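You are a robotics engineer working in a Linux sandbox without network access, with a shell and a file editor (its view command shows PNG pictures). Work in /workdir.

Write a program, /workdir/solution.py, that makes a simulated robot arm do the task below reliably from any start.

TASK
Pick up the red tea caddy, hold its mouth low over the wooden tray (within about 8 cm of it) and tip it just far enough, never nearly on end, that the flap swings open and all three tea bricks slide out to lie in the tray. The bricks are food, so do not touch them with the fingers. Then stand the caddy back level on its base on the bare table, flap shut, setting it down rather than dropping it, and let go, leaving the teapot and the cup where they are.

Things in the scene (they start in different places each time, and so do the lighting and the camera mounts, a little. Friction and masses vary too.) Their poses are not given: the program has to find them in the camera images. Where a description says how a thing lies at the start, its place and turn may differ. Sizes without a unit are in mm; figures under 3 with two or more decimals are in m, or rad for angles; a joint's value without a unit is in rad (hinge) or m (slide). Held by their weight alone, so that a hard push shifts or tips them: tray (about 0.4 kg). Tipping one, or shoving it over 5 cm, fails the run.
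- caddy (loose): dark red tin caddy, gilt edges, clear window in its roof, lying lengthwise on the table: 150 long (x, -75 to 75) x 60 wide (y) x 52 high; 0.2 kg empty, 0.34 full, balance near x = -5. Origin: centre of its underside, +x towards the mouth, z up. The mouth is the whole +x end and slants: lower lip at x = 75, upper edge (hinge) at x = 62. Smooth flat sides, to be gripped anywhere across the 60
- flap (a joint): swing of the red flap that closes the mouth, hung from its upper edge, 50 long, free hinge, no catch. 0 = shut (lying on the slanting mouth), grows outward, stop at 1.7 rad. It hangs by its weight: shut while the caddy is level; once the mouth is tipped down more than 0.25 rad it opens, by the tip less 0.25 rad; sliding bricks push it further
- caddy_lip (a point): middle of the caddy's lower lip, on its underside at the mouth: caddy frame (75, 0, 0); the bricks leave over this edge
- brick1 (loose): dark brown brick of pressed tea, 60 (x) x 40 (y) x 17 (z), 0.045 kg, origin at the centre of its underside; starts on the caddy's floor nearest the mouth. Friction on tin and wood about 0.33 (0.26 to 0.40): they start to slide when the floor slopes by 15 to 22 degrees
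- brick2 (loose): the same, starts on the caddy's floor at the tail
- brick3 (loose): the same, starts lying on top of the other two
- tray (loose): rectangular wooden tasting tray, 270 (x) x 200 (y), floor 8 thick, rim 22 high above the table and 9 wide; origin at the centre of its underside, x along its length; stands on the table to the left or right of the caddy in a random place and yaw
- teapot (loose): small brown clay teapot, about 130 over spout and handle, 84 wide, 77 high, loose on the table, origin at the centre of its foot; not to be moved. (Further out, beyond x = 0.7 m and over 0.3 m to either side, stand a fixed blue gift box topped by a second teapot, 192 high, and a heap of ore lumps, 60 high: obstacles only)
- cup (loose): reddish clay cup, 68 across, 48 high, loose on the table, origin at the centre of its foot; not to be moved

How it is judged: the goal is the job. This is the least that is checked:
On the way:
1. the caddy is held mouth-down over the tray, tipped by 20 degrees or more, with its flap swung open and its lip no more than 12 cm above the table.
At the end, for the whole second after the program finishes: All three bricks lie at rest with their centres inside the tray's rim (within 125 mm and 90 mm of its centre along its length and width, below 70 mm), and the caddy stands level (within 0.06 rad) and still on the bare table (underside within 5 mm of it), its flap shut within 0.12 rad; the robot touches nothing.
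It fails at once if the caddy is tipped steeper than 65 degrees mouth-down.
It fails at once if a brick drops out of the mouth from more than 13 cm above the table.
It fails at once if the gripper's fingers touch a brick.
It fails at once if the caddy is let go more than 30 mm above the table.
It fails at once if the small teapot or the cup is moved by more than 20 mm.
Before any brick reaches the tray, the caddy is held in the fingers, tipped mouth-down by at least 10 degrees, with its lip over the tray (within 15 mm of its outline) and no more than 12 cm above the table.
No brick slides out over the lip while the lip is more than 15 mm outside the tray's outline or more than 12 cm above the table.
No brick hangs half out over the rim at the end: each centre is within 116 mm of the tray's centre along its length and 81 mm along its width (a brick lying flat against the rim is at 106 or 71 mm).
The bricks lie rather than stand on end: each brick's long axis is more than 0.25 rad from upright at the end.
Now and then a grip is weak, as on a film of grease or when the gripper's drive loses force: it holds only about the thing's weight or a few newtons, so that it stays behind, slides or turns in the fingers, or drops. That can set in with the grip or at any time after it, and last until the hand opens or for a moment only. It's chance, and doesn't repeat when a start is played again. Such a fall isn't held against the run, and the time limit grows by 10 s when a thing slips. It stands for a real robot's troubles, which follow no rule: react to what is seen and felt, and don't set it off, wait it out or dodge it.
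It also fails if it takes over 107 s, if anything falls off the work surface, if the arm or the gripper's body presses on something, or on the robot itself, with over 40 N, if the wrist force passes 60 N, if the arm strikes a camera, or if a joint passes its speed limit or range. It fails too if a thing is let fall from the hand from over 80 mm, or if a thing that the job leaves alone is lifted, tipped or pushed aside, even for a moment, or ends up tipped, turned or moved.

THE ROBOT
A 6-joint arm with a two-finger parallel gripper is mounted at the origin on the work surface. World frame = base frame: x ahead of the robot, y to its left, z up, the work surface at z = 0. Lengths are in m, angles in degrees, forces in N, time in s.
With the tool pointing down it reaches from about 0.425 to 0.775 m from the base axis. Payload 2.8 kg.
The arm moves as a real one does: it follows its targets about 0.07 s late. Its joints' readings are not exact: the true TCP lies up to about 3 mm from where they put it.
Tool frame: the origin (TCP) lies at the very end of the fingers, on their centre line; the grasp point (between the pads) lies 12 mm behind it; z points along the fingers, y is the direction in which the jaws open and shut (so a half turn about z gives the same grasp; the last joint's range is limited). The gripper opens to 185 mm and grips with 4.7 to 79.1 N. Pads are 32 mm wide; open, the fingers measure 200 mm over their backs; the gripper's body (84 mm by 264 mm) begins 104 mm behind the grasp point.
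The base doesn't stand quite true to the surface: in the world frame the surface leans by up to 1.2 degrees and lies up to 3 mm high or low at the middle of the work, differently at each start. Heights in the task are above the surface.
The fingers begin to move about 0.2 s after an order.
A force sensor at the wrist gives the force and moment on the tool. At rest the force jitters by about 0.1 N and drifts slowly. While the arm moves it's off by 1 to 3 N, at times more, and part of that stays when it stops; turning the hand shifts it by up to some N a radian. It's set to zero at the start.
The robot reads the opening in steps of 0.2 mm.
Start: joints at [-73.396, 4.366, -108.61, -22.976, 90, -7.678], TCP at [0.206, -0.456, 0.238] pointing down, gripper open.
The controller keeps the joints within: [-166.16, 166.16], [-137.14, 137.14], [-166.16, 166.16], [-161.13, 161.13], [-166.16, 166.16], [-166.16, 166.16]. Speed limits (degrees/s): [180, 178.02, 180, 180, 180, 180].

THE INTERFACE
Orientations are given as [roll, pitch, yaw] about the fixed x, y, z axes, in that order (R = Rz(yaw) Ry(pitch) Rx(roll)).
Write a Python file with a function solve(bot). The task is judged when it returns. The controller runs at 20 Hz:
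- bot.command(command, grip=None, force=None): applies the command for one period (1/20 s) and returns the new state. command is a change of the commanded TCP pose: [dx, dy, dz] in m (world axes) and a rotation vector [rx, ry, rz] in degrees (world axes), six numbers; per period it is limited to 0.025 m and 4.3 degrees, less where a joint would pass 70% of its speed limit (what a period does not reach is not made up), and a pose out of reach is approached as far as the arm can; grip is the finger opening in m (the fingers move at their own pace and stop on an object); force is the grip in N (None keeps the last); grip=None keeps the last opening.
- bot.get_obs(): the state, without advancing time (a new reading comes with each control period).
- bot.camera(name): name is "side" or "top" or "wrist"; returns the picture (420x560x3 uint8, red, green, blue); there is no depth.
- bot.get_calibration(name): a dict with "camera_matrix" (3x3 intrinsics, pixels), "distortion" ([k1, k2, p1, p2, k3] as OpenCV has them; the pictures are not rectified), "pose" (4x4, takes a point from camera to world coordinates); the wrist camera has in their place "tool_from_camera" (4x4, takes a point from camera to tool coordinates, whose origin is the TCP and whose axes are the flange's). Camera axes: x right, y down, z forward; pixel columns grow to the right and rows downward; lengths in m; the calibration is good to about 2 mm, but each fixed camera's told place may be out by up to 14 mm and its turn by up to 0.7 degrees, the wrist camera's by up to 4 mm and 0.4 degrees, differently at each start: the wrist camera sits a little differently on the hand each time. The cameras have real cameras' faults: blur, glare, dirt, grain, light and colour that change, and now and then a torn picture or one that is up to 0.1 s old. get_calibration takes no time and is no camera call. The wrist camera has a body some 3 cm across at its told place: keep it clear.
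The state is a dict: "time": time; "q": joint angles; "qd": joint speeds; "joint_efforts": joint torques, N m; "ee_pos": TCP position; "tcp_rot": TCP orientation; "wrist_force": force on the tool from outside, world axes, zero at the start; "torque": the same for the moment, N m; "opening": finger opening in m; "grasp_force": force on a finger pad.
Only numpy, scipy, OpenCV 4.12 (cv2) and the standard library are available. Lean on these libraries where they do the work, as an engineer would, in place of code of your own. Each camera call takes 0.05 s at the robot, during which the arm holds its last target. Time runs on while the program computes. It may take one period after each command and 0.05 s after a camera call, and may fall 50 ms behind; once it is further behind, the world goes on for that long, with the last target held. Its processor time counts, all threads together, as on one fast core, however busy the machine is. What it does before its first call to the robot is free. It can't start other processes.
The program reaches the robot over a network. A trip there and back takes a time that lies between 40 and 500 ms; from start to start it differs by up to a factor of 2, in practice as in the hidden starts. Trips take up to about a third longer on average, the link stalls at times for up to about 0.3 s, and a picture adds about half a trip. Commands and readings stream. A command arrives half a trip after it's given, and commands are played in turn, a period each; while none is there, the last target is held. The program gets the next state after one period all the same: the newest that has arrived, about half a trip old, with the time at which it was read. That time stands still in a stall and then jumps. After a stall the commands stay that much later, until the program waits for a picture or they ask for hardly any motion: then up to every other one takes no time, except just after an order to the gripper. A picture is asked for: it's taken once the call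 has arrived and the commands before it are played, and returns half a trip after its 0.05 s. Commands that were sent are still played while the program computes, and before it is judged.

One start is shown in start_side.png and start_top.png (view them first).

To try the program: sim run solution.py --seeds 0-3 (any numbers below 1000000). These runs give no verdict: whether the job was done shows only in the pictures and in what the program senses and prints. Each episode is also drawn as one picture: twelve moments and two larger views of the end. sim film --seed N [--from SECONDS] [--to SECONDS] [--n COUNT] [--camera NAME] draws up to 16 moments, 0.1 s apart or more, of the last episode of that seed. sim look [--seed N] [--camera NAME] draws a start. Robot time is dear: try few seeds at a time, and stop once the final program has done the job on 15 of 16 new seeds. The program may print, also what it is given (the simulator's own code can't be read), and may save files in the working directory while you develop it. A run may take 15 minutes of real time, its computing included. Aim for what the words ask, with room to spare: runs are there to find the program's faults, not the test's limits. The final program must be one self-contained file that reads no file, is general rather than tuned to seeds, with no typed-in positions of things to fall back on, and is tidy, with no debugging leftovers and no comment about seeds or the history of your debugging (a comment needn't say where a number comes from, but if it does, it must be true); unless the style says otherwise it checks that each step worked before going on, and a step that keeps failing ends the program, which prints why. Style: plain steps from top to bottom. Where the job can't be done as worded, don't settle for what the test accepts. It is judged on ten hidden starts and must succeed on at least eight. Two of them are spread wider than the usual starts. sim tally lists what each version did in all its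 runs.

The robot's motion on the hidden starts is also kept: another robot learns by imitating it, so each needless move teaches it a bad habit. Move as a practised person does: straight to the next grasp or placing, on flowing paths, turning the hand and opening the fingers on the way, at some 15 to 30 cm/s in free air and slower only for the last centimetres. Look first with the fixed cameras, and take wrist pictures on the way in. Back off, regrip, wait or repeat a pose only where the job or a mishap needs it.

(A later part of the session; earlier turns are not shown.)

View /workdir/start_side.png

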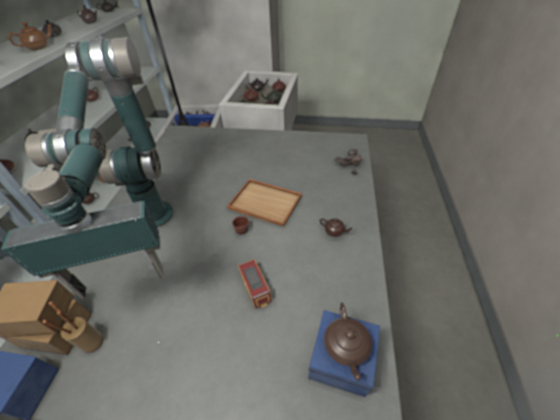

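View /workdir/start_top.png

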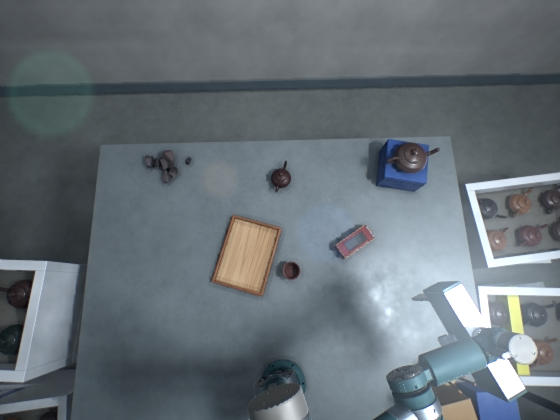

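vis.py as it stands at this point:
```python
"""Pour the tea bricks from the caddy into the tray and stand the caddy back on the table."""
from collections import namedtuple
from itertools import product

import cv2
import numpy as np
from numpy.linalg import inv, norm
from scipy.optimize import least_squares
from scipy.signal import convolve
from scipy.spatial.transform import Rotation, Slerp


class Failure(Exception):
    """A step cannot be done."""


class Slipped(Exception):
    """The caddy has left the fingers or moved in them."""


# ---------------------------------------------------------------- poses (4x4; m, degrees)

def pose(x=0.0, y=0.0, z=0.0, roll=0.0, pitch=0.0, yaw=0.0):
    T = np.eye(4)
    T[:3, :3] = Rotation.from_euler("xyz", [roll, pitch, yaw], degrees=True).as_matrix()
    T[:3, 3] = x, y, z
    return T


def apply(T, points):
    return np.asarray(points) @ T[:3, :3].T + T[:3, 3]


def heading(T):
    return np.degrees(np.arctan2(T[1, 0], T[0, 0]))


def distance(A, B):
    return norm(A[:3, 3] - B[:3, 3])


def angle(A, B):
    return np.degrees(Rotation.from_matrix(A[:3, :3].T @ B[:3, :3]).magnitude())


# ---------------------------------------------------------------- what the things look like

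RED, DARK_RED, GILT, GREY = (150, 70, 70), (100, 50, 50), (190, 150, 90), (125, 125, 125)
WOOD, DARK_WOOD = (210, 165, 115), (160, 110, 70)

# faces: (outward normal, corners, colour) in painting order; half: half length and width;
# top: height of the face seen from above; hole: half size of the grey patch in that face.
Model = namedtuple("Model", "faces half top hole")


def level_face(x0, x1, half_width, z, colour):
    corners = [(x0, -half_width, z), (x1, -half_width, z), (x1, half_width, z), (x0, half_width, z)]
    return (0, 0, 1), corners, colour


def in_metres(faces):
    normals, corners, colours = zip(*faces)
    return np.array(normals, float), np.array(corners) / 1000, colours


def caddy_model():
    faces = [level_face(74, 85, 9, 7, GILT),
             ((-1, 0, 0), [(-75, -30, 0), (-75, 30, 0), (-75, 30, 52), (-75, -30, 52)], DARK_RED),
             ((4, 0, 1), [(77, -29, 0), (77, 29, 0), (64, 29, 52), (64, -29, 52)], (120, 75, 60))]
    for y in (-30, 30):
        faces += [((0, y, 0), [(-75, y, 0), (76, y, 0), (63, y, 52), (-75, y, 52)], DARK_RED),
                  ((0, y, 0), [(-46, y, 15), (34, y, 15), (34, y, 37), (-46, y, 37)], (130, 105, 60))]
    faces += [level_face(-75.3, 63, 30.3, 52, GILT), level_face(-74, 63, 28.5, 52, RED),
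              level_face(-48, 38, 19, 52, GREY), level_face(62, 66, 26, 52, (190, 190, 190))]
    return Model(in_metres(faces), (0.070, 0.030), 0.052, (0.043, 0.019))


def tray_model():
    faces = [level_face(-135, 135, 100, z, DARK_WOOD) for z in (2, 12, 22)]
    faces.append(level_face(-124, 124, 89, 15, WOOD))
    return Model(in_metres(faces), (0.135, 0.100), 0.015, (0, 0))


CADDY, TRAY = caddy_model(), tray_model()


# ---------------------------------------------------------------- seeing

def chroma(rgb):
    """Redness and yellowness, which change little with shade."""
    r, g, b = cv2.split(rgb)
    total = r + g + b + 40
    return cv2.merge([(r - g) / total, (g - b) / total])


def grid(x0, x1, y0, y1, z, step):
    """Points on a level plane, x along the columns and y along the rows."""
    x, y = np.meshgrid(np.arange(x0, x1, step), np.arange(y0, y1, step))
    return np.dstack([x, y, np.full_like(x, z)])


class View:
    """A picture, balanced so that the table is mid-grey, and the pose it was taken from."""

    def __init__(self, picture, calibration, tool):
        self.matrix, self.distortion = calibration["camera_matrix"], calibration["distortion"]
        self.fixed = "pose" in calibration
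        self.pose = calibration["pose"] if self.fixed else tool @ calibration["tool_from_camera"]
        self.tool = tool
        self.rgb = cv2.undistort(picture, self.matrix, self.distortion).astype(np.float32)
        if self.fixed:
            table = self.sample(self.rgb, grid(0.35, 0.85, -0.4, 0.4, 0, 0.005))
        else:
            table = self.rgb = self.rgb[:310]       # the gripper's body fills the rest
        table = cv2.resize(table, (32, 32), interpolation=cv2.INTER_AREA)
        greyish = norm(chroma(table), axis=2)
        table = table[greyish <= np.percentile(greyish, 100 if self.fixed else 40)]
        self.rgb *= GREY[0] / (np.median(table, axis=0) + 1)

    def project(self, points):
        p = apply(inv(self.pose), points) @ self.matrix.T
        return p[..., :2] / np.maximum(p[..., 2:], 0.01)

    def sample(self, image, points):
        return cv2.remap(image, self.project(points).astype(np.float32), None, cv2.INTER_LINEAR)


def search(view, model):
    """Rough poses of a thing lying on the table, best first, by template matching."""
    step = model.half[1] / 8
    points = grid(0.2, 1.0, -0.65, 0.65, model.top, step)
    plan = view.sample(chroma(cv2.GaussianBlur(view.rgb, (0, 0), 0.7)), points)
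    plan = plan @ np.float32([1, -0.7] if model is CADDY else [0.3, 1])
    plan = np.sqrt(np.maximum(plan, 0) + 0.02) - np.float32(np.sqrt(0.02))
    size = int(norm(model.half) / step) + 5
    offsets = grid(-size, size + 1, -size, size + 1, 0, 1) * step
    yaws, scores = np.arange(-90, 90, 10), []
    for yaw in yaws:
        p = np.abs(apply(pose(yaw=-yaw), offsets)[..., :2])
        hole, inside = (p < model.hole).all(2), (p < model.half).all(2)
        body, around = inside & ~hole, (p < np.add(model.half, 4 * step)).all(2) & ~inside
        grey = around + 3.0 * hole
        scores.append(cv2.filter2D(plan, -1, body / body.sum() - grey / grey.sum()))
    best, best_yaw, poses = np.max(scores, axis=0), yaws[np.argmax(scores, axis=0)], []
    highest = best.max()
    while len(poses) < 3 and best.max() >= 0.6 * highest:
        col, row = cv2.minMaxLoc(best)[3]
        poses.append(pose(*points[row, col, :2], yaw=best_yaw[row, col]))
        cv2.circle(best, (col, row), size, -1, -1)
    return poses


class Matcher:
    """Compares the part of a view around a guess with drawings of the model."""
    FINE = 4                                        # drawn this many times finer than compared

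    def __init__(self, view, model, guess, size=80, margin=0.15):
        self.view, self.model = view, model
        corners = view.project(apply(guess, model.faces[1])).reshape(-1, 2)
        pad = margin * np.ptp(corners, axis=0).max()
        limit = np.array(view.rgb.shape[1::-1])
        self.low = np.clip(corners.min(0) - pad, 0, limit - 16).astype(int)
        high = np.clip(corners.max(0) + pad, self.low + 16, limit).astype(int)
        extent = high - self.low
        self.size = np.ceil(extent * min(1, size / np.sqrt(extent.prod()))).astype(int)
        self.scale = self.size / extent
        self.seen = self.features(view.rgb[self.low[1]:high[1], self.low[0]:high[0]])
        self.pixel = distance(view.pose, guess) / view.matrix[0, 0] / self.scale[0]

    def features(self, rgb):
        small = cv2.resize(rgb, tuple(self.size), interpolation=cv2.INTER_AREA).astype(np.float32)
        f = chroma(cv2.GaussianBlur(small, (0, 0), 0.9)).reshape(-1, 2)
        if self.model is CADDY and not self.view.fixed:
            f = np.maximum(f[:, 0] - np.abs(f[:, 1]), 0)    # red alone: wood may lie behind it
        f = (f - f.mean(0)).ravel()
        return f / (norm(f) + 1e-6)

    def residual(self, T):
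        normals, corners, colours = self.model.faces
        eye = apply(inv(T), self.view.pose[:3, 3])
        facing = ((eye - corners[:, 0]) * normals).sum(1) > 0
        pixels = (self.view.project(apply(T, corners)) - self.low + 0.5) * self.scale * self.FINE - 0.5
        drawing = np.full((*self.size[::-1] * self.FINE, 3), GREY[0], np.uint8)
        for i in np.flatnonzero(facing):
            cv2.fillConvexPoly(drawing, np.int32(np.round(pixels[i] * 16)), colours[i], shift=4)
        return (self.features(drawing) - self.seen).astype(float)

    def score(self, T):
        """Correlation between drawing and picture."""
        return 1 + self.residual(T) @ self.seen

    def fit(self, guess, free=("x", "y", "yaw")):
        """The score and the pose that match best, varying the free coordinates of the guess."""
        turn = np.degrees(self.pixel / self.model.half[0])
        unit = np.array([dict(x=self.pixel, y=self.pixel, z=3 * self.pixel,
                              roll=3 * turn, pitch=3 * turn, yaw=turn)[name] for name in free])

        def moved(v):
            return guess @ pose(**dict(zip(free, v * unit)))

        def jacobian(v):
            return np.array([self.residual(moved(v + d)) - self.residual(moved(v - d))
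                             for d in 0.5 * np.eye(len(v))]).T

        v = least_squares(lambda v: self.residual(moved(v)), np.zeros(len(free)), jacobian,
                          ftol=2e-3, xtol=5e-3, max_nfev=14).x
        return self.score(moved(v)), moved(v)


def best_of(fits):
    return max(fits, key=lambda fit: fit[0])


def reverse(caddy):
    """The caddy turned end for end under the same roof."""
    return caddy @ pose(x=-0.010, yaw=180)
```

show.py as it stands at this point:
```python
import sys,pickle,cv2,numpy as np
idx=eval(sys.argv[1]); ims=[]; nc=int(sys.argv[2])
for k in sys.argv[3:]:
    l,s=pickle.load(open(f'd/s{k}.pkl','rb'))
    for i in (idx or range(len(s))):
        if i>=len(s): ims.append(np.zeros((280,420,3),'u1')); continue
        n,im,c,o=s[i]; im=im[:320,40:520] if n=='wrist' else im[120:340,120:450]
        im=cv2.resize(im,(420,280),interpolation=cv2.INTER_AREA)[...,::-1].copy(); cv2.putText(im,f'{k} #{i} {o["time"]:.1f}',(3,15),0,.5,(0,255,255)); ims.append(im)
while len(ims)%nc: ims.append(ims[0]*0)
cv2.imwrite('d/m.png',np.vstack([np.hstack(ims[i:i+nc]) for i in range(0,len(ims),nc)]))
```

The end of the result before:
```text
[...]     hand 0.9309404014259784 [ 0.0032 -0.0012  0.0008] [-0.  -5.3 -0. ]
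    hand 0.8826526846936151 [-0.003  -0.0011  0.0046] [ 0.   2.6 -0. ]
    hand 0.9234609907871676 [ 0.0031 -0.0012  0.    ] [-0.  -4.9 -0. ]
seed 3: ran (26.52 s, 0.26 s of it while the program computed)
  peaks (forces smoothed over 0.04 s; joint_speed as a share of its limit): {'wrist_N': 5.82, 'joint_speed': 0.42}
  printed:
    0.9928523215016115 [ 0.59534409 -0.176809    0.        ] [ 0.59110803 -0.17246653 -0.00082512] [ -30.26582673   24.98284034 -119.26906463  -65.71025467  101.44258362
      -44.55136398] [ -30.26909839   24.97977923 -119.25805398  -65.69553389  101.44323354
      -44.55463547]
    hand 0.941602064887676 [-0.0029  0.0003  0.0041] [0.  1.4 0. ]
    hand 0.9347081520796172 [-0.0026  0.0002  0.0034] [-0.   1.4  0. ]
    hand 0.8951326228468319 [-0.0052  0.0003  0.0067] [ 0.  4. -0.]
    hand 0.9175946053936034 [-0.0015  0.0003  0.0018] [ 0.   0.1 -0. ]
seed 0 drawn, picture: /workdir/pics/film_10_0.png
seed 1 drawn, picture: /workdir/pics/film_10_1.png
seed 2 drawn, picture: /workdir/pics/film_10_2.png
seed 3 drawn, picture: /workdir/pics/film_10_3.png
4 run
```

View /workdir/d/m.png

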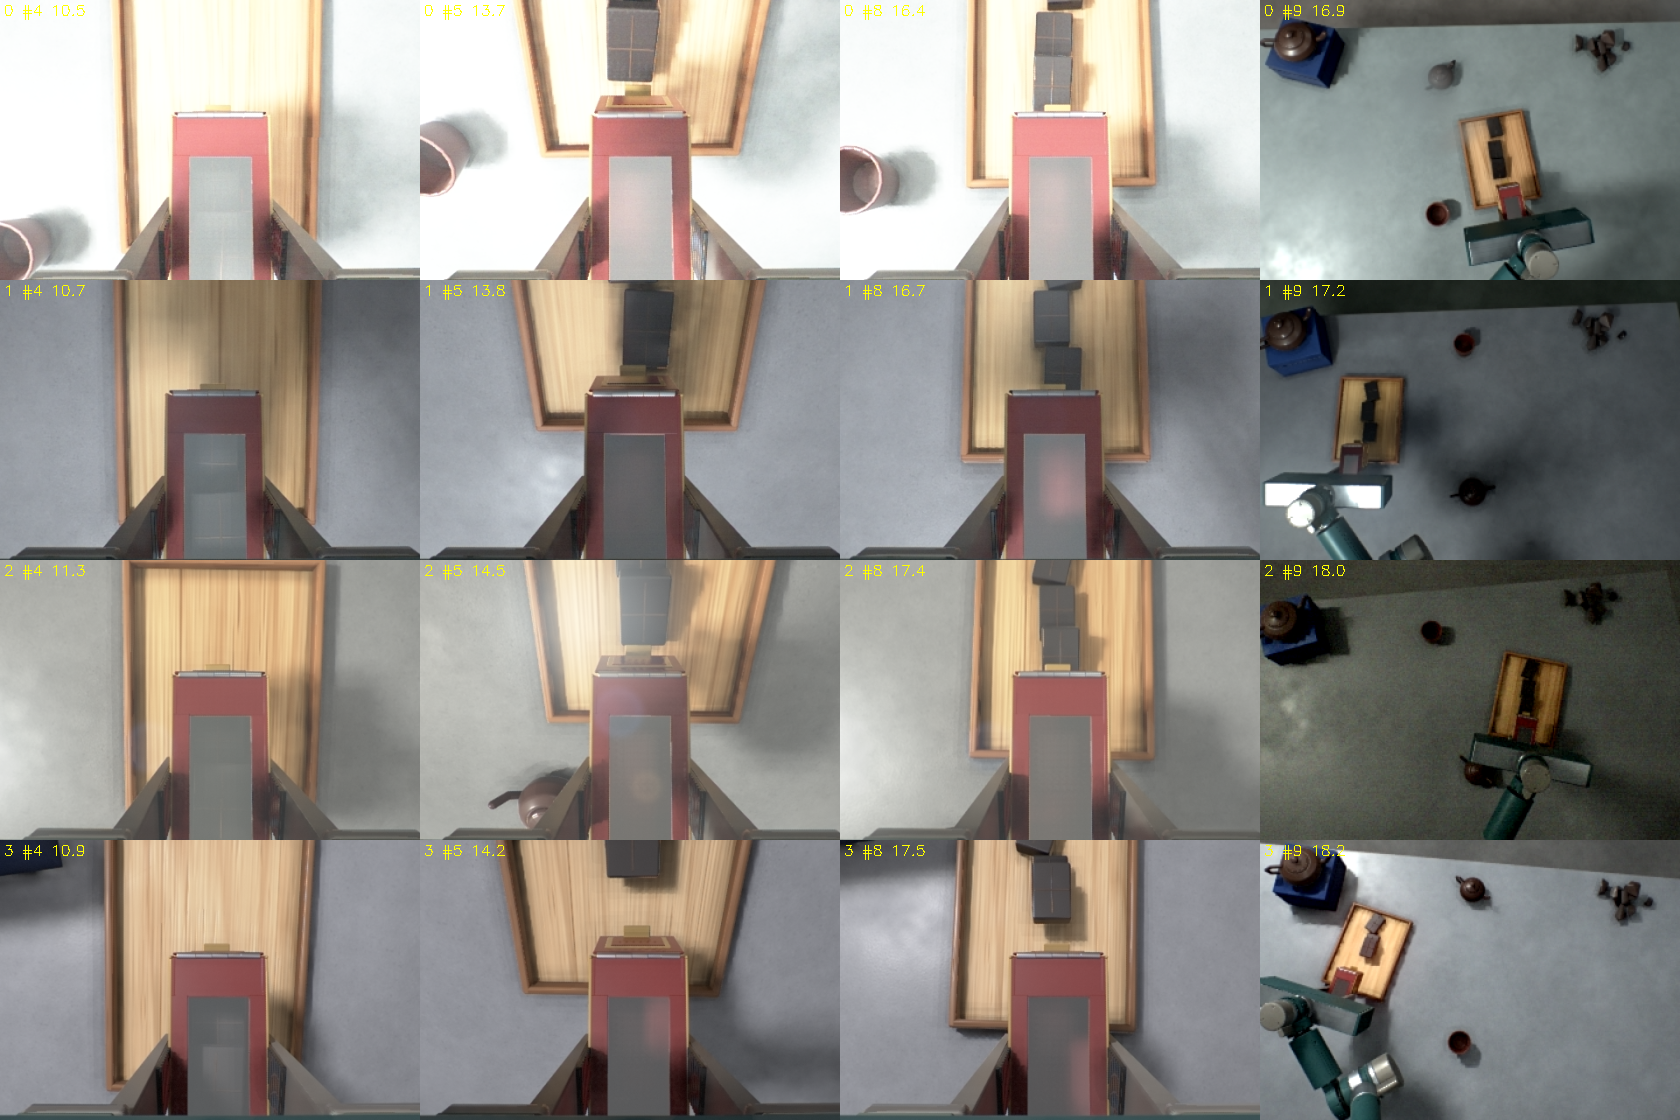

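```bash
cd /workdir; f=$(sim film --seed 3 --from 11.6 --to 13.6 --n 16 --camera wrist | sed 's/.*picture: //'); cp $f d/f.png; cat > lg.py <<'E'
import sys,pickle,numpy as np
np.set_printoptions(suppress=True,linewidth=200)
l,s=pickle.load(open(f'd/s{sys.argv[1]}.pkl','rb'))
for o in l[::int(sys.argv[4])]:
    if float(sys.argv[2])<o['time']<float(sys.argv[3]): print('%.2f'%o['time'],o['ee_pos'].round(4),o['tcp_rot'][1].round(1),o['wrist_force'].round(1),o['torque'].round(2),'%.4f %.1f'%(o['opening'],o['grasp_force']),o['grip'],round(o['c'][2]*1000,1))
E
python3 lg.py 3 4.5 27 3
```

View /workdir/d/f.png

```text
4.62 [ 0.5613 -0.186   0.1412] -16.1 [-1.  -0.2 -0.2] [-0.09  0.39 -0.  ] 0.0950 0.0 None -9.0
4.79 [ 0.5614 -0.186   0.1412] -16.1 [-1.1  0.1 -0.4] [-0.08  0.41  0.  ] 0.0950 0.0 None -8.8
4.89 [ 0.5622 -0.1865  0.141 ] -16.2 [-1.1  0.6  0.2] [-0.06  0.4   0.01] 0.0950 0.0 None -6.3
5.08 [ 0.5676 -0.1886  0.129 ] -16.6 [-0.1 -1.   0.4] [-0.12  0.39 -0.01] 0.0950 0.0 None -4.6
5.23 [ 0.5735 -0.185   0.1018] -16.6 [-0.8 -0.9  0. ] [-0.06  0.39  0.01] 0.0950 0.0 None -4.6
5.39 [ 0.5778 -0.1806  0.0717] -16.4 [-0.4  0.  -0.3] [-0.08  0.37  0.  ] 0.0950 0.0 None -3.3
5.54 [ 0.5798 -0.1772  0.0508] -16.1 [-0.4  0.1 -1.6] [-0.09  0.41  0.02] 0.0950 0.0 None -0.5
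5.67 [ 0.5837 -0.1766  0.0394] -16.2 [-0.6 -0.3  0.3] [-0.1   0.38 -0.01] 0.0950 0.0 0.03 0.0
5.81 [ 0.5874 -0.1755  0.0278] -16.2 [-0.7 -0.1 -0.2] [-0.08  0.38  0.  ] 0.0950 0.0 0.03 0.0
5.97 [ 0.5904 -0.1734  0.0161] -16.1 [-0.3  0.3 -1. ] [-0.08  0.39  0.01] 0.0950 0.0 0.03 0.0
6.12 [ 0.5914 -0.1729  0.0148] -16.1 [-0.7  0.1  0.1] [-0.07  0.38  0.01] 0.0950 0.0 0.03 0.0
6.28 [ 0.5914 -0.1728  0.0149] -16.1 [-0.8  0.  -0.3] [-0.09  0.38  0.01] 0.0942 0.0 0.03 0.0
6.42 [ 0.5914 -0.1728  0.0149] -16.1 [-0.8  0.1 -0.2] [-0.09  0.38  0.  ] 0.0716 0.0 0.03 0.0
7.32 [ 0.5915 -0.1729  0.0152] -16.1 [-0.8  0.1 -4.2] [-0.16  0.62  0.01] 0.0598 60.0 None 0.3
7.46 [ 0.5915 -0.1729  0.0154] -16.1 [-0.9 -0.  -4.3] [-0.16  0.61 -0.  ] 0.0598 60.0 None 4.9
7.62 [ 0.5916 -0.1729  0.0155] -16.1 [-0.8 -0.1 -4.1] [-0.15  0.61  0.01] 0.0598 60.0 None 9.6
7.74 [ 0.5916 -0.1729  0.0155] -16.1 [-0.8 -0.1 -4.5] [-0.16  0.63  0.01] 0.0598 60.0 None 9.8
7.92 [ 0.5918 -0.1731  0.0183] -16.1 [-0.8 -0.2 -5.5] [-0.18  0.65 -0.  ] 0.0598 60.0 None 8.8
8.06 [ 0.5922 -0.1732  0.0343] -16.1 [-0.3 -0.4 -5.6] [-0.17  0.63 -0.  ] 0.0598 60.0 None 3.1
8.21 [ 0.5917 -0.173   0.0638] -16.1 [-1.7 -0.4 -4.5] [-0.16  0.62  0.  ] 0.0598 60.0 None -0.1
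8.36 [ 0.5909 -0.1725  0.0931] -16.1 [-0.4 -0.8 -4.1] [-0.23  0.65 -0.02] 0.0598 60.0 None -0.1
8.49 [ 0.5914 -0.1684  0.1173] -16.3 [-1.5 -1.7 -4.7] [-0.29  0.78 -0.03] 0.0598 60.0 None -0.1
8.67 [ 0.5896 -0.1366  0.1298] -16.2 [-0.7 -1.1 -2.9] [-0.24  0.58 -0.03] 0.0598 60.0 None -0.1
8.81 [ 0.5835 -0.0975  0.1268] -15.6 [-0.9 -0.7 -4.4] [-0.12  0.64  0.01] 0.0598 60.0 None -0.1
8.91 [ 0.5805 -0.071   0.1264] -15.4 [-0.3 -0.8 -4.6] [-0.1   0.58 -0.01] 0.0598 60.0 None -0.1
9.12 [ 0.5735 -0.0136  0.1258] -14.9 [ 0.3 -0.3 -4.6] [-0.06  0.59 -0.  ] 0.0598 60.0 None -0.1
9.27 [0.5685 0.0275 0.1254] -14.6 [-1.1  0.2 -4.4] [-0.04  0.55  0.  ] 0.0598 60.0 None -0.1
9.42 [0.5635 0.0686 0.1256] -14.4 [-1.   0.4 -3. ] [-0.    0.43  0.01] 0.0598 60.0 None -0.1
9.57 [0.5565 0.1083 0.1243] -13.9 [-0.3 -1.3 -3.6] [-0.03  0.57  0.  ] 0.0598 60.0 None -0.1
9.70 [0.5529 0.1437 0.1263] -13.8 [-0.5 -0.5 -3.8] [0.03 0.52 0.  ] 0.0598 60.0 None -0.8
9.85 [0.5479 0.1848 0.1263] -13.5 [-0.2 -0.8 -3.8] [0.06 0.53 0.  ] 0.0598 60.0 None -3.9
9.99 [0.5431 0.2235 0.1259] -13.2 [-0.6 -0.2 -5.6] [ 0.06  0.52 -0.  ] 0.0598 60.0 None -2.8
10.17 [0.5372 0.2712 0.1255] -12.7 [-0.8  0.7 -4.5] [0.12 0.49 0.01] 0.0598 60.0 None -0.1
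11.04 [0.5343 0.3146 0.0995] -6.2 [-0.4  0.  -4.1] [ 0.07  0.2  -0.  ] 0.0598 60.0 None -0.5
11.20 [0.5344 0.3144 0.0992] -6.1 [-0.4  0.2 -4.1] [0.06 0.21 0.  ] 0.0598 60.0 None -1.4
11.32 [0.5345 0.3144 0.0991] -6.1 [-0.5 -0.  -4.4] [ 0.07  0.21 -0.  ] 0.0598 60.0 None -1.1
11.51 [0.5342 0.3144 0.0987] -6.0 [-0.7  0.2 -4.3] [0.07 0.22 0.01] 0.0598 60.0 None 0.3
11.65 [0.534  0.3144 0.0967] -4.7 [-0.8 -0.  -4.2] [0.08 0.21 0.01] 0.0598 60.0 None 0.8
11.81 [0.5363 0.3139 0.0928] -1.5 [-1.1  0.3 -4.7] [ 0.03  0.05 -0.01] 0.0598 60.0 None 0.8
11.90 [0.5378 0.3135 0.0907] 0.6 [-0.   0.1 -4.2] [ 0.01 -0.07  0.  ] 0.0598 60.0 None 0.8
12.11 [0.5385 0.3131 0.0908] 4.7 [-0.3  0.1 -4.1] [-0.03 -0.18 -0.01] 0.0598 60.0 None 0.8
12.26 [0.5382 0.3133 0.0935] 7.4 [-0.4  0.1 -3.6] [-0.03 -0.24 -0.  ] 0.0598 60.0 None 0.8
12.40 [0.538  0.3135 0.096 ] 9.8 [-0.4  0.  -2.9] [-0.06 -0.35 -0.01] 0.0598 60.0 None 0.7
12.56 [0.5377 0.3135 0.0987] 12.6 [-0.   0.1 -3. ] [-0.09 -0.45  0.  ] 0.0598 60.0 None 0.7
12.71 [0.5375 0.3136 0.1012] 15.2 [-0.4  0.3 -3. ] [-0.1  -0.53 -0.01] 0.0598 60.0 None 0.7
12.86 [0.5363 0.3141 0.1037] 17.2 [ 0.1  0.  -3.1] [-0.12 -0.68 -0.01] 0.0598 60.0 None 0.7
12.98 [0.532  0.3146 0.104 ] 18.1 [ 0.3  0.4 -3.4] [-0.09 -0.68 -0.01] 0.0598 60.0 None 0.7
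13.14 [0.5232 0.3156 0.1068] 18.4 [-0.3  0.  -2.9] [-0.13 -0.63  0.  ] 0.0598 60.0 None 0.7
13.30 [0.5122 0.3183 0.1092] 18.9 [-0.9 -0.3 -2.9] [-0.11 -0.65  0.  ] 0.0598 60.0 None 0.5
13.40 [0.5058 0.3199 0.1105] 19.1 [-0.7 -0.1 -2.5] [-0.11 -0.67 -0.01] 0.0598 60.0 None 0.1
15.73 [0.4801 0.3266 0.1174] 19.9 [-0.4  0.1 -2.9] [-0.13 -0.69 -0.02] 0.0598 60.0 None -0.0
15.88 [0.4801 0.3266 0.1174] 19.9 [-0.4  0.1 -3. ] [-0.13 -0.69 -0.  ] 0.0598 60.0 None -0.0
16.02 [0.4801 0.3266 0.1174] 19.9 [-0.6  0.1 -2.9] [-0.14 -0.7  -0.  ] 0.0598 60.0 None -0.1
16.18 [0.481  0.3269 0.1174] 19.7 [ 0.3 -0.1 -2.3] [-0.12 -0.72 -0.02] 0.0598 60.0 None -0.1
16.32 [0.4813 0.327  0.1162] 17.9 [ 0.9 -0.5 -3.2] [-0.15 -0.75  0.  ] 0.0598 60.0 None -0.1
16.48 [0.4768 0.3277 0.1164] 11.6 [-0.1 -0.1 -3.2] [-0.08 -0.44  0.01] 0.0598 60.0 None -0.1
16.59 [0.4725 0.3285 0.1164] 6.8 [-0.6  0.9 -0.8] [ 0.01 -0.31 -0.02] 0.0598 60.0 None -0.0
16.78 [0.4679 0.3298 0.1165] -0.8 [ 0.3  0.  -3. ] [ 0.01 -0.02  0.  ] 0.0598 60.0 None -0.0
19.03 [0.4572 0.3316 0.1161] -16.1 [-0.3  0.1 -2.6] [0.14 0.55 0.  ] 0.0598 60.0 None 0.1
19.18 [0.4572 0.3316 0.1161] -16.1 [-0.3  0.1 -2.8] [0.14 0.55 0.02] 0.0598 60.0 None 0.2
19.33 [0.4572 0.3316 0.1161] -16.1 [-0.3  0.2 -2.9] [0.15 0.55 0.  ] 0.0598 60.0 None 0.2
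19.48 [0.4585 0.3315 0.1174] -16.3 [-0.6  1.5 -2.5] [0.32 0.55 0.05] 0.0598 60.0 None 0.2
19.63 [0.4623 0.3163 0.1159] -16.2 [-0.9  2.8 -3.1] [0.43 0.69 0.08] 0.0598 60.0 None 0.2
19.78 [0.4719 0.2795 0.1163] -16.2 [-0.  -1.3 -2.4] [0.14 0.56 0.  ] 0.0598 60.0 None 0.2
19.90 [0.4803 0.2473 0.1167] -16.1 [-0.7  0.3 -2.6] [0.1  0.56 0.  ] 0.0598 60.0 None 0.2
20.04 [0.4906 0.209  0.1174] -16.1 [-0.9  0.  -3.1] [ 0.08  0.57 -0.01] 0.0598 60.0 None 0.2
20.21 [0.5025 0.1641 0.118 ] -16.1 [-0.9  0.3 -3.3] [ 0.07  0.56 -0.  ] 0.0598 60.0 None 0.2
20.38 [0.5149 0.1171 0.1187] -16.0 [-0.6 -0.9 -3.6] [0.02 0.56 0.  ] 0.0598 60.0 None 0.2
20.50 [0.5223 0.0857 0.1189] -15.9 [-0.7  0.  -1.8] [0.01 0.51 0.  ] 0.0598 60.0 None 0.2
20.64 [0.5314 0.0479 0.1201] -16.0 [-0.7  0.1 -3.5] [-0.    0.58  0.01] 0.0598 60.0 None 0.2
20.82 [0.5446 0.001  0.1229] -16.2 [-0.6 -0.3 -2.9] [-0.04  0.57 -0.01] 0.0598 60.0 None -0.4
20.95 [ 0.554  -0.0346  0.1234] -16.2 [ 0.1 -0.  -2.3] [-0.05  0.56 -0.01] 0.0598 60.0 None -5.6
21.09 [ 0.5642 -0.0725  0.124 ] -16.1 [-1.  -0.3 -3.3] [-0.08  0.56 -0.  ] 0.0598 60.0 None -9.7
21.28 [ 0.5779 -0.1237  0.1248] -16.1 [-1.1  0.4 -2.7] [-0.12  0.56 -0.01] 0.0598 60.0 None -9.7
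21.43 [ 0.5883 -0.1593  0.1231] -16.3 [-0.4 -1.2 -1.4] [-0.33  0.47 -0.07] 0.0598 60.0 None -6.1
21.58 [ 0.5918 -0.1732  0.1034] -16.2 [-1.5 -0.7 -2.5] [-0.21  0.65 -0.03] 0.0598 60.0 None -1.9
21.73 [ 0.5934 -0.1742  0.0746] -16.3 [-0.4  0.2 -2.1] [-0.15  0.55  0.01] 0.0598 60.0 None -1.5
21.88 [ 0.5924 -0.1737  0.0466] -16.1 [ 0.1 -0.  -3.6] [-0.14  0.57  0.  ] 0.0598 60.0 None -1.3
22.03 [ 0.5916 -0.1731  0.028 ] -16.0 [-0.7  0.2 -4.4] [-0.12  0.59 -0.  ] 0.0598 60.0 None -0.4
22.17 [ 0.5922 -0.1729  0.0245] -16.1 [-0.6 -0.3 -3. ] [-0.14  0.54 -0.01] 0.0598 60.0 None 0.0
22.32 [ 0.5921 -0.1726  0.0203] -16.2 [-0.8  0.4 -2.5] [-0.13  0.54  0.  ] 0.0598 60.0 None 0.0
22.45 [ 0.5915 -0.1722  0.016 ] -16.1 [-1.  -0.1 -2.9] [-0.13  0.57 -0.  ] 0.0598 60.0 0.095 0.0
22.62 [ 0.5916 -0.1724  0.0149] -16.2 [-0.4  0.7  1.3] [0.05 0.21 0.05] 0.0598 60.0 0.095 0.0
22.77 [ 0.5916 -0.1726  0.0149] -16.2 [-0.4  0.6  1.3] [0.06 0.22 0.05] 0.0598 60.0 0.095 0.0
22.93 [ 0.5916 -0.1727  0.0149] -16.2 [-0.3  0.5  1.3] [0.06 0.24 0.04] 0.0598 60.0 0.095 0.0
23.08 [ 0.5916 -0.1727  0.0148] -16.2 [-1.5  1.   5.7] [0.22 0.25 0.09] 0.0598 60.0 0.095 0.0
23.20 [ 0.5913 -0.1727  0.0143] -16.1 [-0.3 -0.1  0.1] [-0.09  0.35  0.01] 0.0727 0.0 0.095 0.0
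23.37 [ 0.5912 -0.1727  0.0141] -16.1 [-0.4  0.  -0.1] [-0.09  0.38 -0.  ] 0.0937 0.0 None 2.6
23.53 [ 0.5912 -0.1727  0.0141] -16.1 [-0.5  0.  -0.3] [-0.09  0.4   0.  ] 0.0950 0.0 None 7.9
23.65 [ 0.5912 -0.1727  0.0141] -16.1 [-0.4  0.2 -0.3] [-0.09  0.38  0.01] 0.0950 0.0 None 9.0
23.81 [ 0.5914 -0.1729  0.0143] -16.1 [-0.4  0.1  0.4] [-0.09  0.34  0.01] 0.0950 0.0 None 9.0
23.96 [ 0.5901 -0.1738  0.0186] -16.0 [ 0.1  0.1 -1.6] [-0.1   0.36 -0.  ] 0.0950 0.0 None 8.8
24.13 [ 0.5834 -0.1766  0.0463] -16.0 [-0.9  0.2 -0.3] [-0.08  0.38 -0.  ] 0.0950 0.0 None 4.5
24.26 [ 0.5776 -0.1789  0.0703] -16.1 [-0.4  0.5 -0.4] [-0.07  0.4  -0.01] 0.0950 0.0 None 0.2
```

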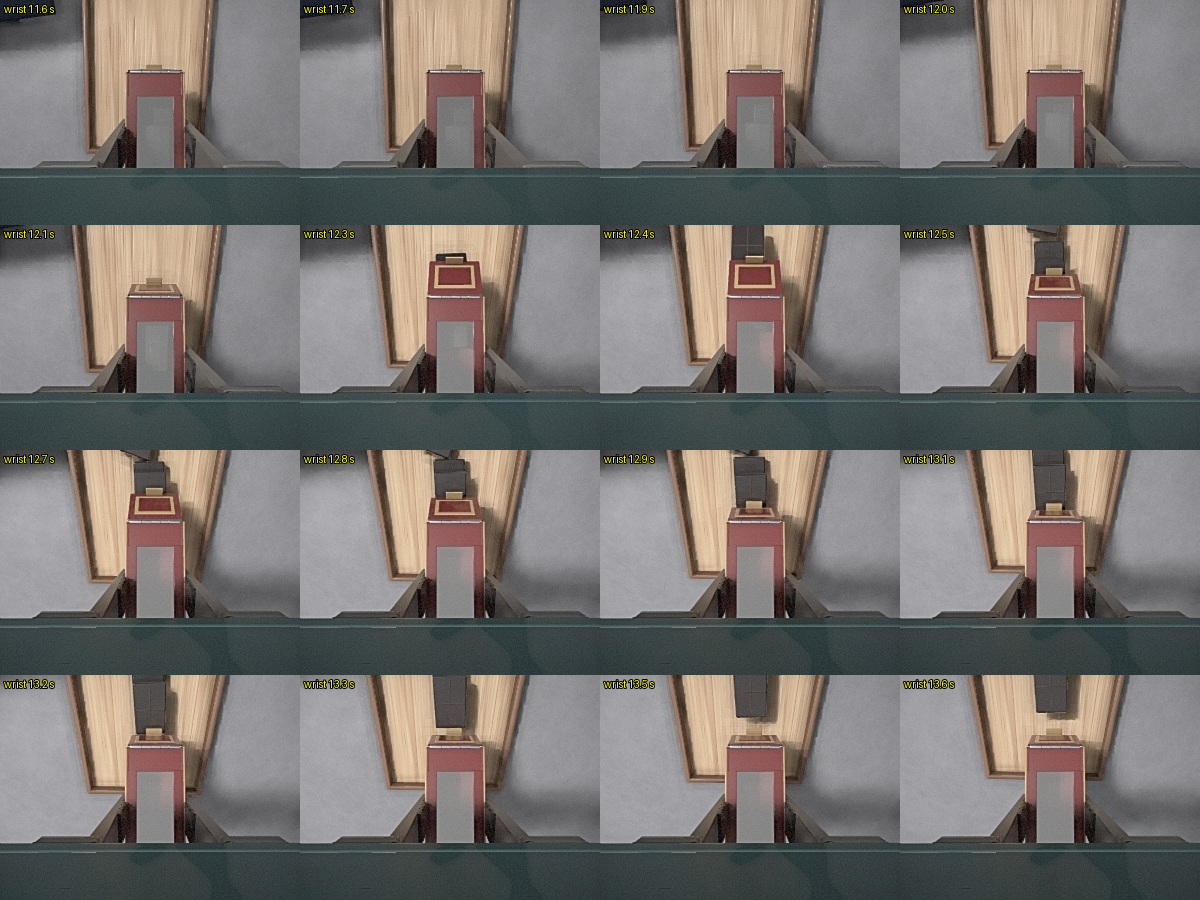

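```bash
cd /workdir; python3 - <<'E'
s=open('vis.py').read()
s=s.replace('''        if self.model is CADDY and not self.view.fixed:
            f = np.maximum(f[:, 0] - np.abs(f[:, 1]), 0)    # red alone: wood may lie behind it
''','')
s=s.replace("import Rotation, Slerp","import Rotation")
s=s.replace('''def heading(T):''','''def wrap(degrees):
    return (degrees + 180) % 360 - 180


def tilt(T):
    return np.degrees(np.arccos(min(T[2, 2], 1)))


def heading(T):''')
a=s.index("    def fit(self"); b=s.index("        def jacobian")
s=s[:a]+'''    def fit(self, guess):
        """The score and the pose that match best, sliding and turning the guess on the table."""
        def moved(v):
            x, y, arc = v * self.pixel
            return guess @ pose(x, y, yaw=np.degrees(arc / self.model.half[0]))

'''+s[b:]
s=s.replace("np.zeros(len(free))","np.zeros(3)")
s=s.replace("def __init__(self, view, model, guess, size=80, margin=0.15):","def __init__(self, view, model, guess):").replace("pad = margin *","pad = 0.15 *").replace("min(1, size / np","min(1, 60 / np")
s+='''

def locate(views, model):
    """A thing's pose on the table: the mean of the views that agree with the clearest one."""
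    fits = [best_of(Matcher(view, model, guess).fit(guess) for guess in search(view, model))
            for view in views]
    top_score, best = best_of(fits)
    if top_score < model.least_score:
        return None
    good = [(view, T) for view, (score, T) in zip(views, fits)
            if score > top_score - 0.2 and distance(T, best) < 0.07]
    good = [(view, T if angle(T, best) < 90 else reverse(model, T)) for view, T in good]
    both_ways = []
    for view, T in good:
        matcher = Matcher(view, model, T)
        both_ways.append((matcher.fit(T), matcher.fit(reverse(model, T))))
    fits = max(zip(*both_ways), key=lambda way: sum(score for score, _ in way))
    mean = np.mean([T for _, T in fits], axis=0)
    return pose(*mean[:3, 3], yaw=heading(mean))


def roof_outline():
    """Points on the borders of the roof's red paint, and the directions out of the paint."""
    points, outward = [], []
    for x0, x1, y, sign in ((-0.074, 0.062, 0.0285, 1), (-0.048, 0.038, 0.019, -1)):
        for side, x in ((-1, x0), (1, x1)):
            points += [(u, side * y, CADDY.top) for u in np.arange(x0 + 0.004, x1 - 0.003, 0.004)]
            outward += [(0, side * sign, 0)] * (len(points) - len(outward))
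            points += [(x, v, CADDY.top) for v in np.linspace(0.005 - y, y - 0.005, 14)]
            outward += [(side * sign, 0, 0)] * (len(points) - len(outward))
    return np.array(points), np.array(outward)


ROOF, OUTWARD = roof_outline()


def trace_roof(view, guesses):
    """The caddy's full pose from its roof's edges in a wrist view; None if they are not there."""
    redness = cv2.GaussianBlur(view.rgb @ np.float32([1, -1.7, 0.7]), (0, 0), 1)

    def profiles(poses, offsets):
        points = ROOF[:, None] + OUTWARD[:, None] * np.reshape(offsets, (-1, 1))
        points = np.concatenate([apply(T, points) for T in poses])
        pixels = view.project(points)
        visible = ((pixels > 1) & (pixels < np.subtract(redness.shape[::-1], 2))).all((1, 2))
        return view.sample(redness, points) * visible[:, None], pixels, visible

    def moved(v):
        return T @ pose(z=CADDY.top) @ pose(*v[:3] / 1000, *v[3:]) @ pose(z=-CADDY.top)

    def misfit(v):
        return ((view.project(apply(moved(v), ROOF)) - edges) * normals).sum(1)[strong]

    contrast = profiles(guesses, [-0.004, -0.002, 0.002, 0.004])[0] @ [1, 1, -1, -1]
    T = guesses[contrast.reshape(len(guesses), -1).sum(1).argmax()]
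    for reach in (0.008, 0.004, 0.002):
        values, pixels, visible = profiles([T], np.linspace(-reach, reach, 41))
        fall = -np.gradient(gaussian_filter1d(values, 0.008 / reach, mode="nearest"), axis=1)
        strong = fall.max(1) > 0.25 * np.percentile(fall.max(1), 80)
        if strong.sum() < 40:
            return None
        edges = pixels[np.arange(len(ROOF)), fall.argmax(1)]
        normals = pixels[:, -1] - pixels[:, 0]
        normals /= norm(normals, axis=1, keepdims=True)
        fit = least_squares(misfit, np.zeros(6), loss="soft_l1", f_scale=0.5, max_nfev=15)
        T = moved(fit.x)
    return T if (np.abs(fit.fun) < 1).sum() > 0.7 * visible.sum() else None


def caddy_below(view, expected):
    """The pose of the caddy lying near the expected one, perhaps aslant on the tray's rim."""
    eye = view.pose[:3, 3]
    for rough in search(view, CADDY) + [expected]:
        if angle(rough, expected) > 90:
            rough = reverse(CADDY, rough)
        sight = (eye - apply(rough, (0, 0, CADDY.top))) / (eye[2] - CADDY.top)
        guesses = [pose(*sight * rise) @ rough @ pose(x, y, yaw=yaw) for rise, x, y, yaw in
                   product((0, 0.02), np.arange(-3, 4) * 0.004, (-0.003, 0, 0.003), (-4, 0, 4))]
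        caddy = trace_roof(view, guesses)
        if caddy is not None and -0.02 < caddy[2, 3] < 0.06 and tilt(caddy) < 35:
            return caddy
    return None


def caddy_in_hand(view, grasp):
    """The pose of the held caddy, which may have slid or turned between the pads."""
    pivot = view.tool @ inv(grasp) @ HOLD
    return trace_roof(view, [pivot @ inv(HOLD)] + [
        pivot @ pose(pitch=pitch) @ pose(x, 0, z) @ inv(HOLD)
        for pitch, x, z in product(range(-48, 49, 8), np.arange(-3, 4) * 0.005, (0, -0.01, -0.02))])


def bricks_seen(view, tray):
    """The dark area on the tray's floor in bricks' worth; one on top of another counts for less."""
    step = 0.002
    tray = Matcher(view, TRAY, tray).fit(tray)[1]
    red = view.sample(view.rgb, apply(tray, grid(-0.12, 0.12, -0.075, 0.075, 0.02, step)))[..., 0]
    dark = np.uint8(red < 0.6 * np.percentile(red, 60))
    return red, dark
'''
s=s.replace('''def reverse(caddy):
    """The caddy turned end for end under the same roof."""
    return caddy @ pose(x=-0.010, yaw=180)''','''def reverse(model, T):
    """The thing turned end for end about the middle of its top face."""
    return T @ pose(x=2 * model.middle, yaw=180)''')
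s=s.replace('''# faces: (outward normal, corners, colour) in painting order; half: half length and width;
# top: height of the face seen from above; hole: half size of the grey patch in that face.
Model = namedtuple("Model", "faces half top hole")''','''# faces: outward normals, corners and colours, in painting order. The face seen from above has the
# half size `half`, its middle at x = `middle` and z = `top`, and a grey patch of half size `hole`.
Model = namedtuple("Model", "faces half middle top hole least_score")''')
s=s.replace("(0.070, 0.030), 0.052, (0.043, 0.019))","(0.070, 0.030), -0.005, 0.052, (0.043, 0.019), 0.75)").replace("(0.135, 0.100), 0.015, (0, 0))","(0.135, 0.100), 0, 0.015, (0, 0), 0.45)")
s=s.replace("yaw=best_yaw[row, col]))","yaw=best_yaw[row, col]) @ pose(x=-model.middle))")
s=s.replace("CADDY, TRAY = caddy_model(), tray_model()\n","CADDY, TRAY = caddy_model(), tray_model()\nHOLD = pose(-0.003, 0, 0.028)       # where the pads hold the caddy: just above its balance\nLIP = pose(0.075)\n")
open('vis.py','w').write(s)
E
cat > t3.py <<'E'
from vis import *
import pickle,glob,time
np.set_printoptions(suppress=True)
def d(D): return (D[:3,3]*1000).round(1),Rotation.from_matrix(D[:3,:3]).as_euler('xyz',degrees=True).round(1)
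G=pose(-.003,0,.027,pitch=-16)@pose(roll=180)@pose(z=.012)
rows=[]
for f in sorted(glob.glob('d/p2*'))+[f'd/s{k}.pkl' for k in range(4)]:
    l,s=pickle.load(open(f,'rb')); V=[View(im,c,pose(*o['ee_pos'],*o['tcp_rot'])) for n,im,c,o in s]
    t=time.process_time();C=locate(V[:2],CADDY); T=locate(V[:2],TRAY); print(f,*d(C),*d(T),time.process_time()-t)
    row=[]
    for v,sh in zip(V[2:],s[2:]):
        t=time.process_time()
        if v.fixed: row.append(cv2.resize(np.clip(v.sample(v.rgb,apply(T,grid(-.16,.16,-.12,.12,.02,.001)))*.8,0,255),(400,300))); continue
        if sh[3]['opening']<.07: X=caddy_in_hand(v,G); print('  hand',*d(inv(v.tool@inv(G)@HOLD)@X@HOLD),sh[3]['wrist_force'][2].round(2),end=' ')
        else: X=caddy_below(v,C); print('  table',*(d(X) if X is not None else [None]),end=' ')
        print(round(time.process_time()-t,2))
    if row: rows.append(np.hstack(row))
cv2.imwrite('d/m.png',np.vstack(rows)[...,::-1])
E
export OMP_NUM_THREADS=1 OPENBLAS_NUM_THREADS=1; python3 t3.py
```

View /workdir/d/m.png

```text
d/p2_1799187949903.pkl [ 583.4 -297.7    0. ] [ 0.   0.  70.5] [580.8 281.2   0. ] [ 0.   0.  -4.3] 0.24825620000000004
Traceback (most recent call last):
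  File "/workdir/t3.py", line 15, in <module>
    else: X=caddy_below(v,C); print('  table',*(d(X) if X is not None else [None]),end=' ')
            ~~~~~~~~~~~^^^^^
  File "/workdir/vis.py", line 300, in caddy_below
    caddy = trace_roof(view, guesses)
  File "/workdir/vis.py", line 279, in trace_roof
    fall = -np.gradient(gaussian_filter1d(values, 0.008 / reach, mode="nearest"), axis=1)
                        ^^^^^^^^^^^^^^^^^
NameError: name 'gaussian_filter1d' is not defined
```

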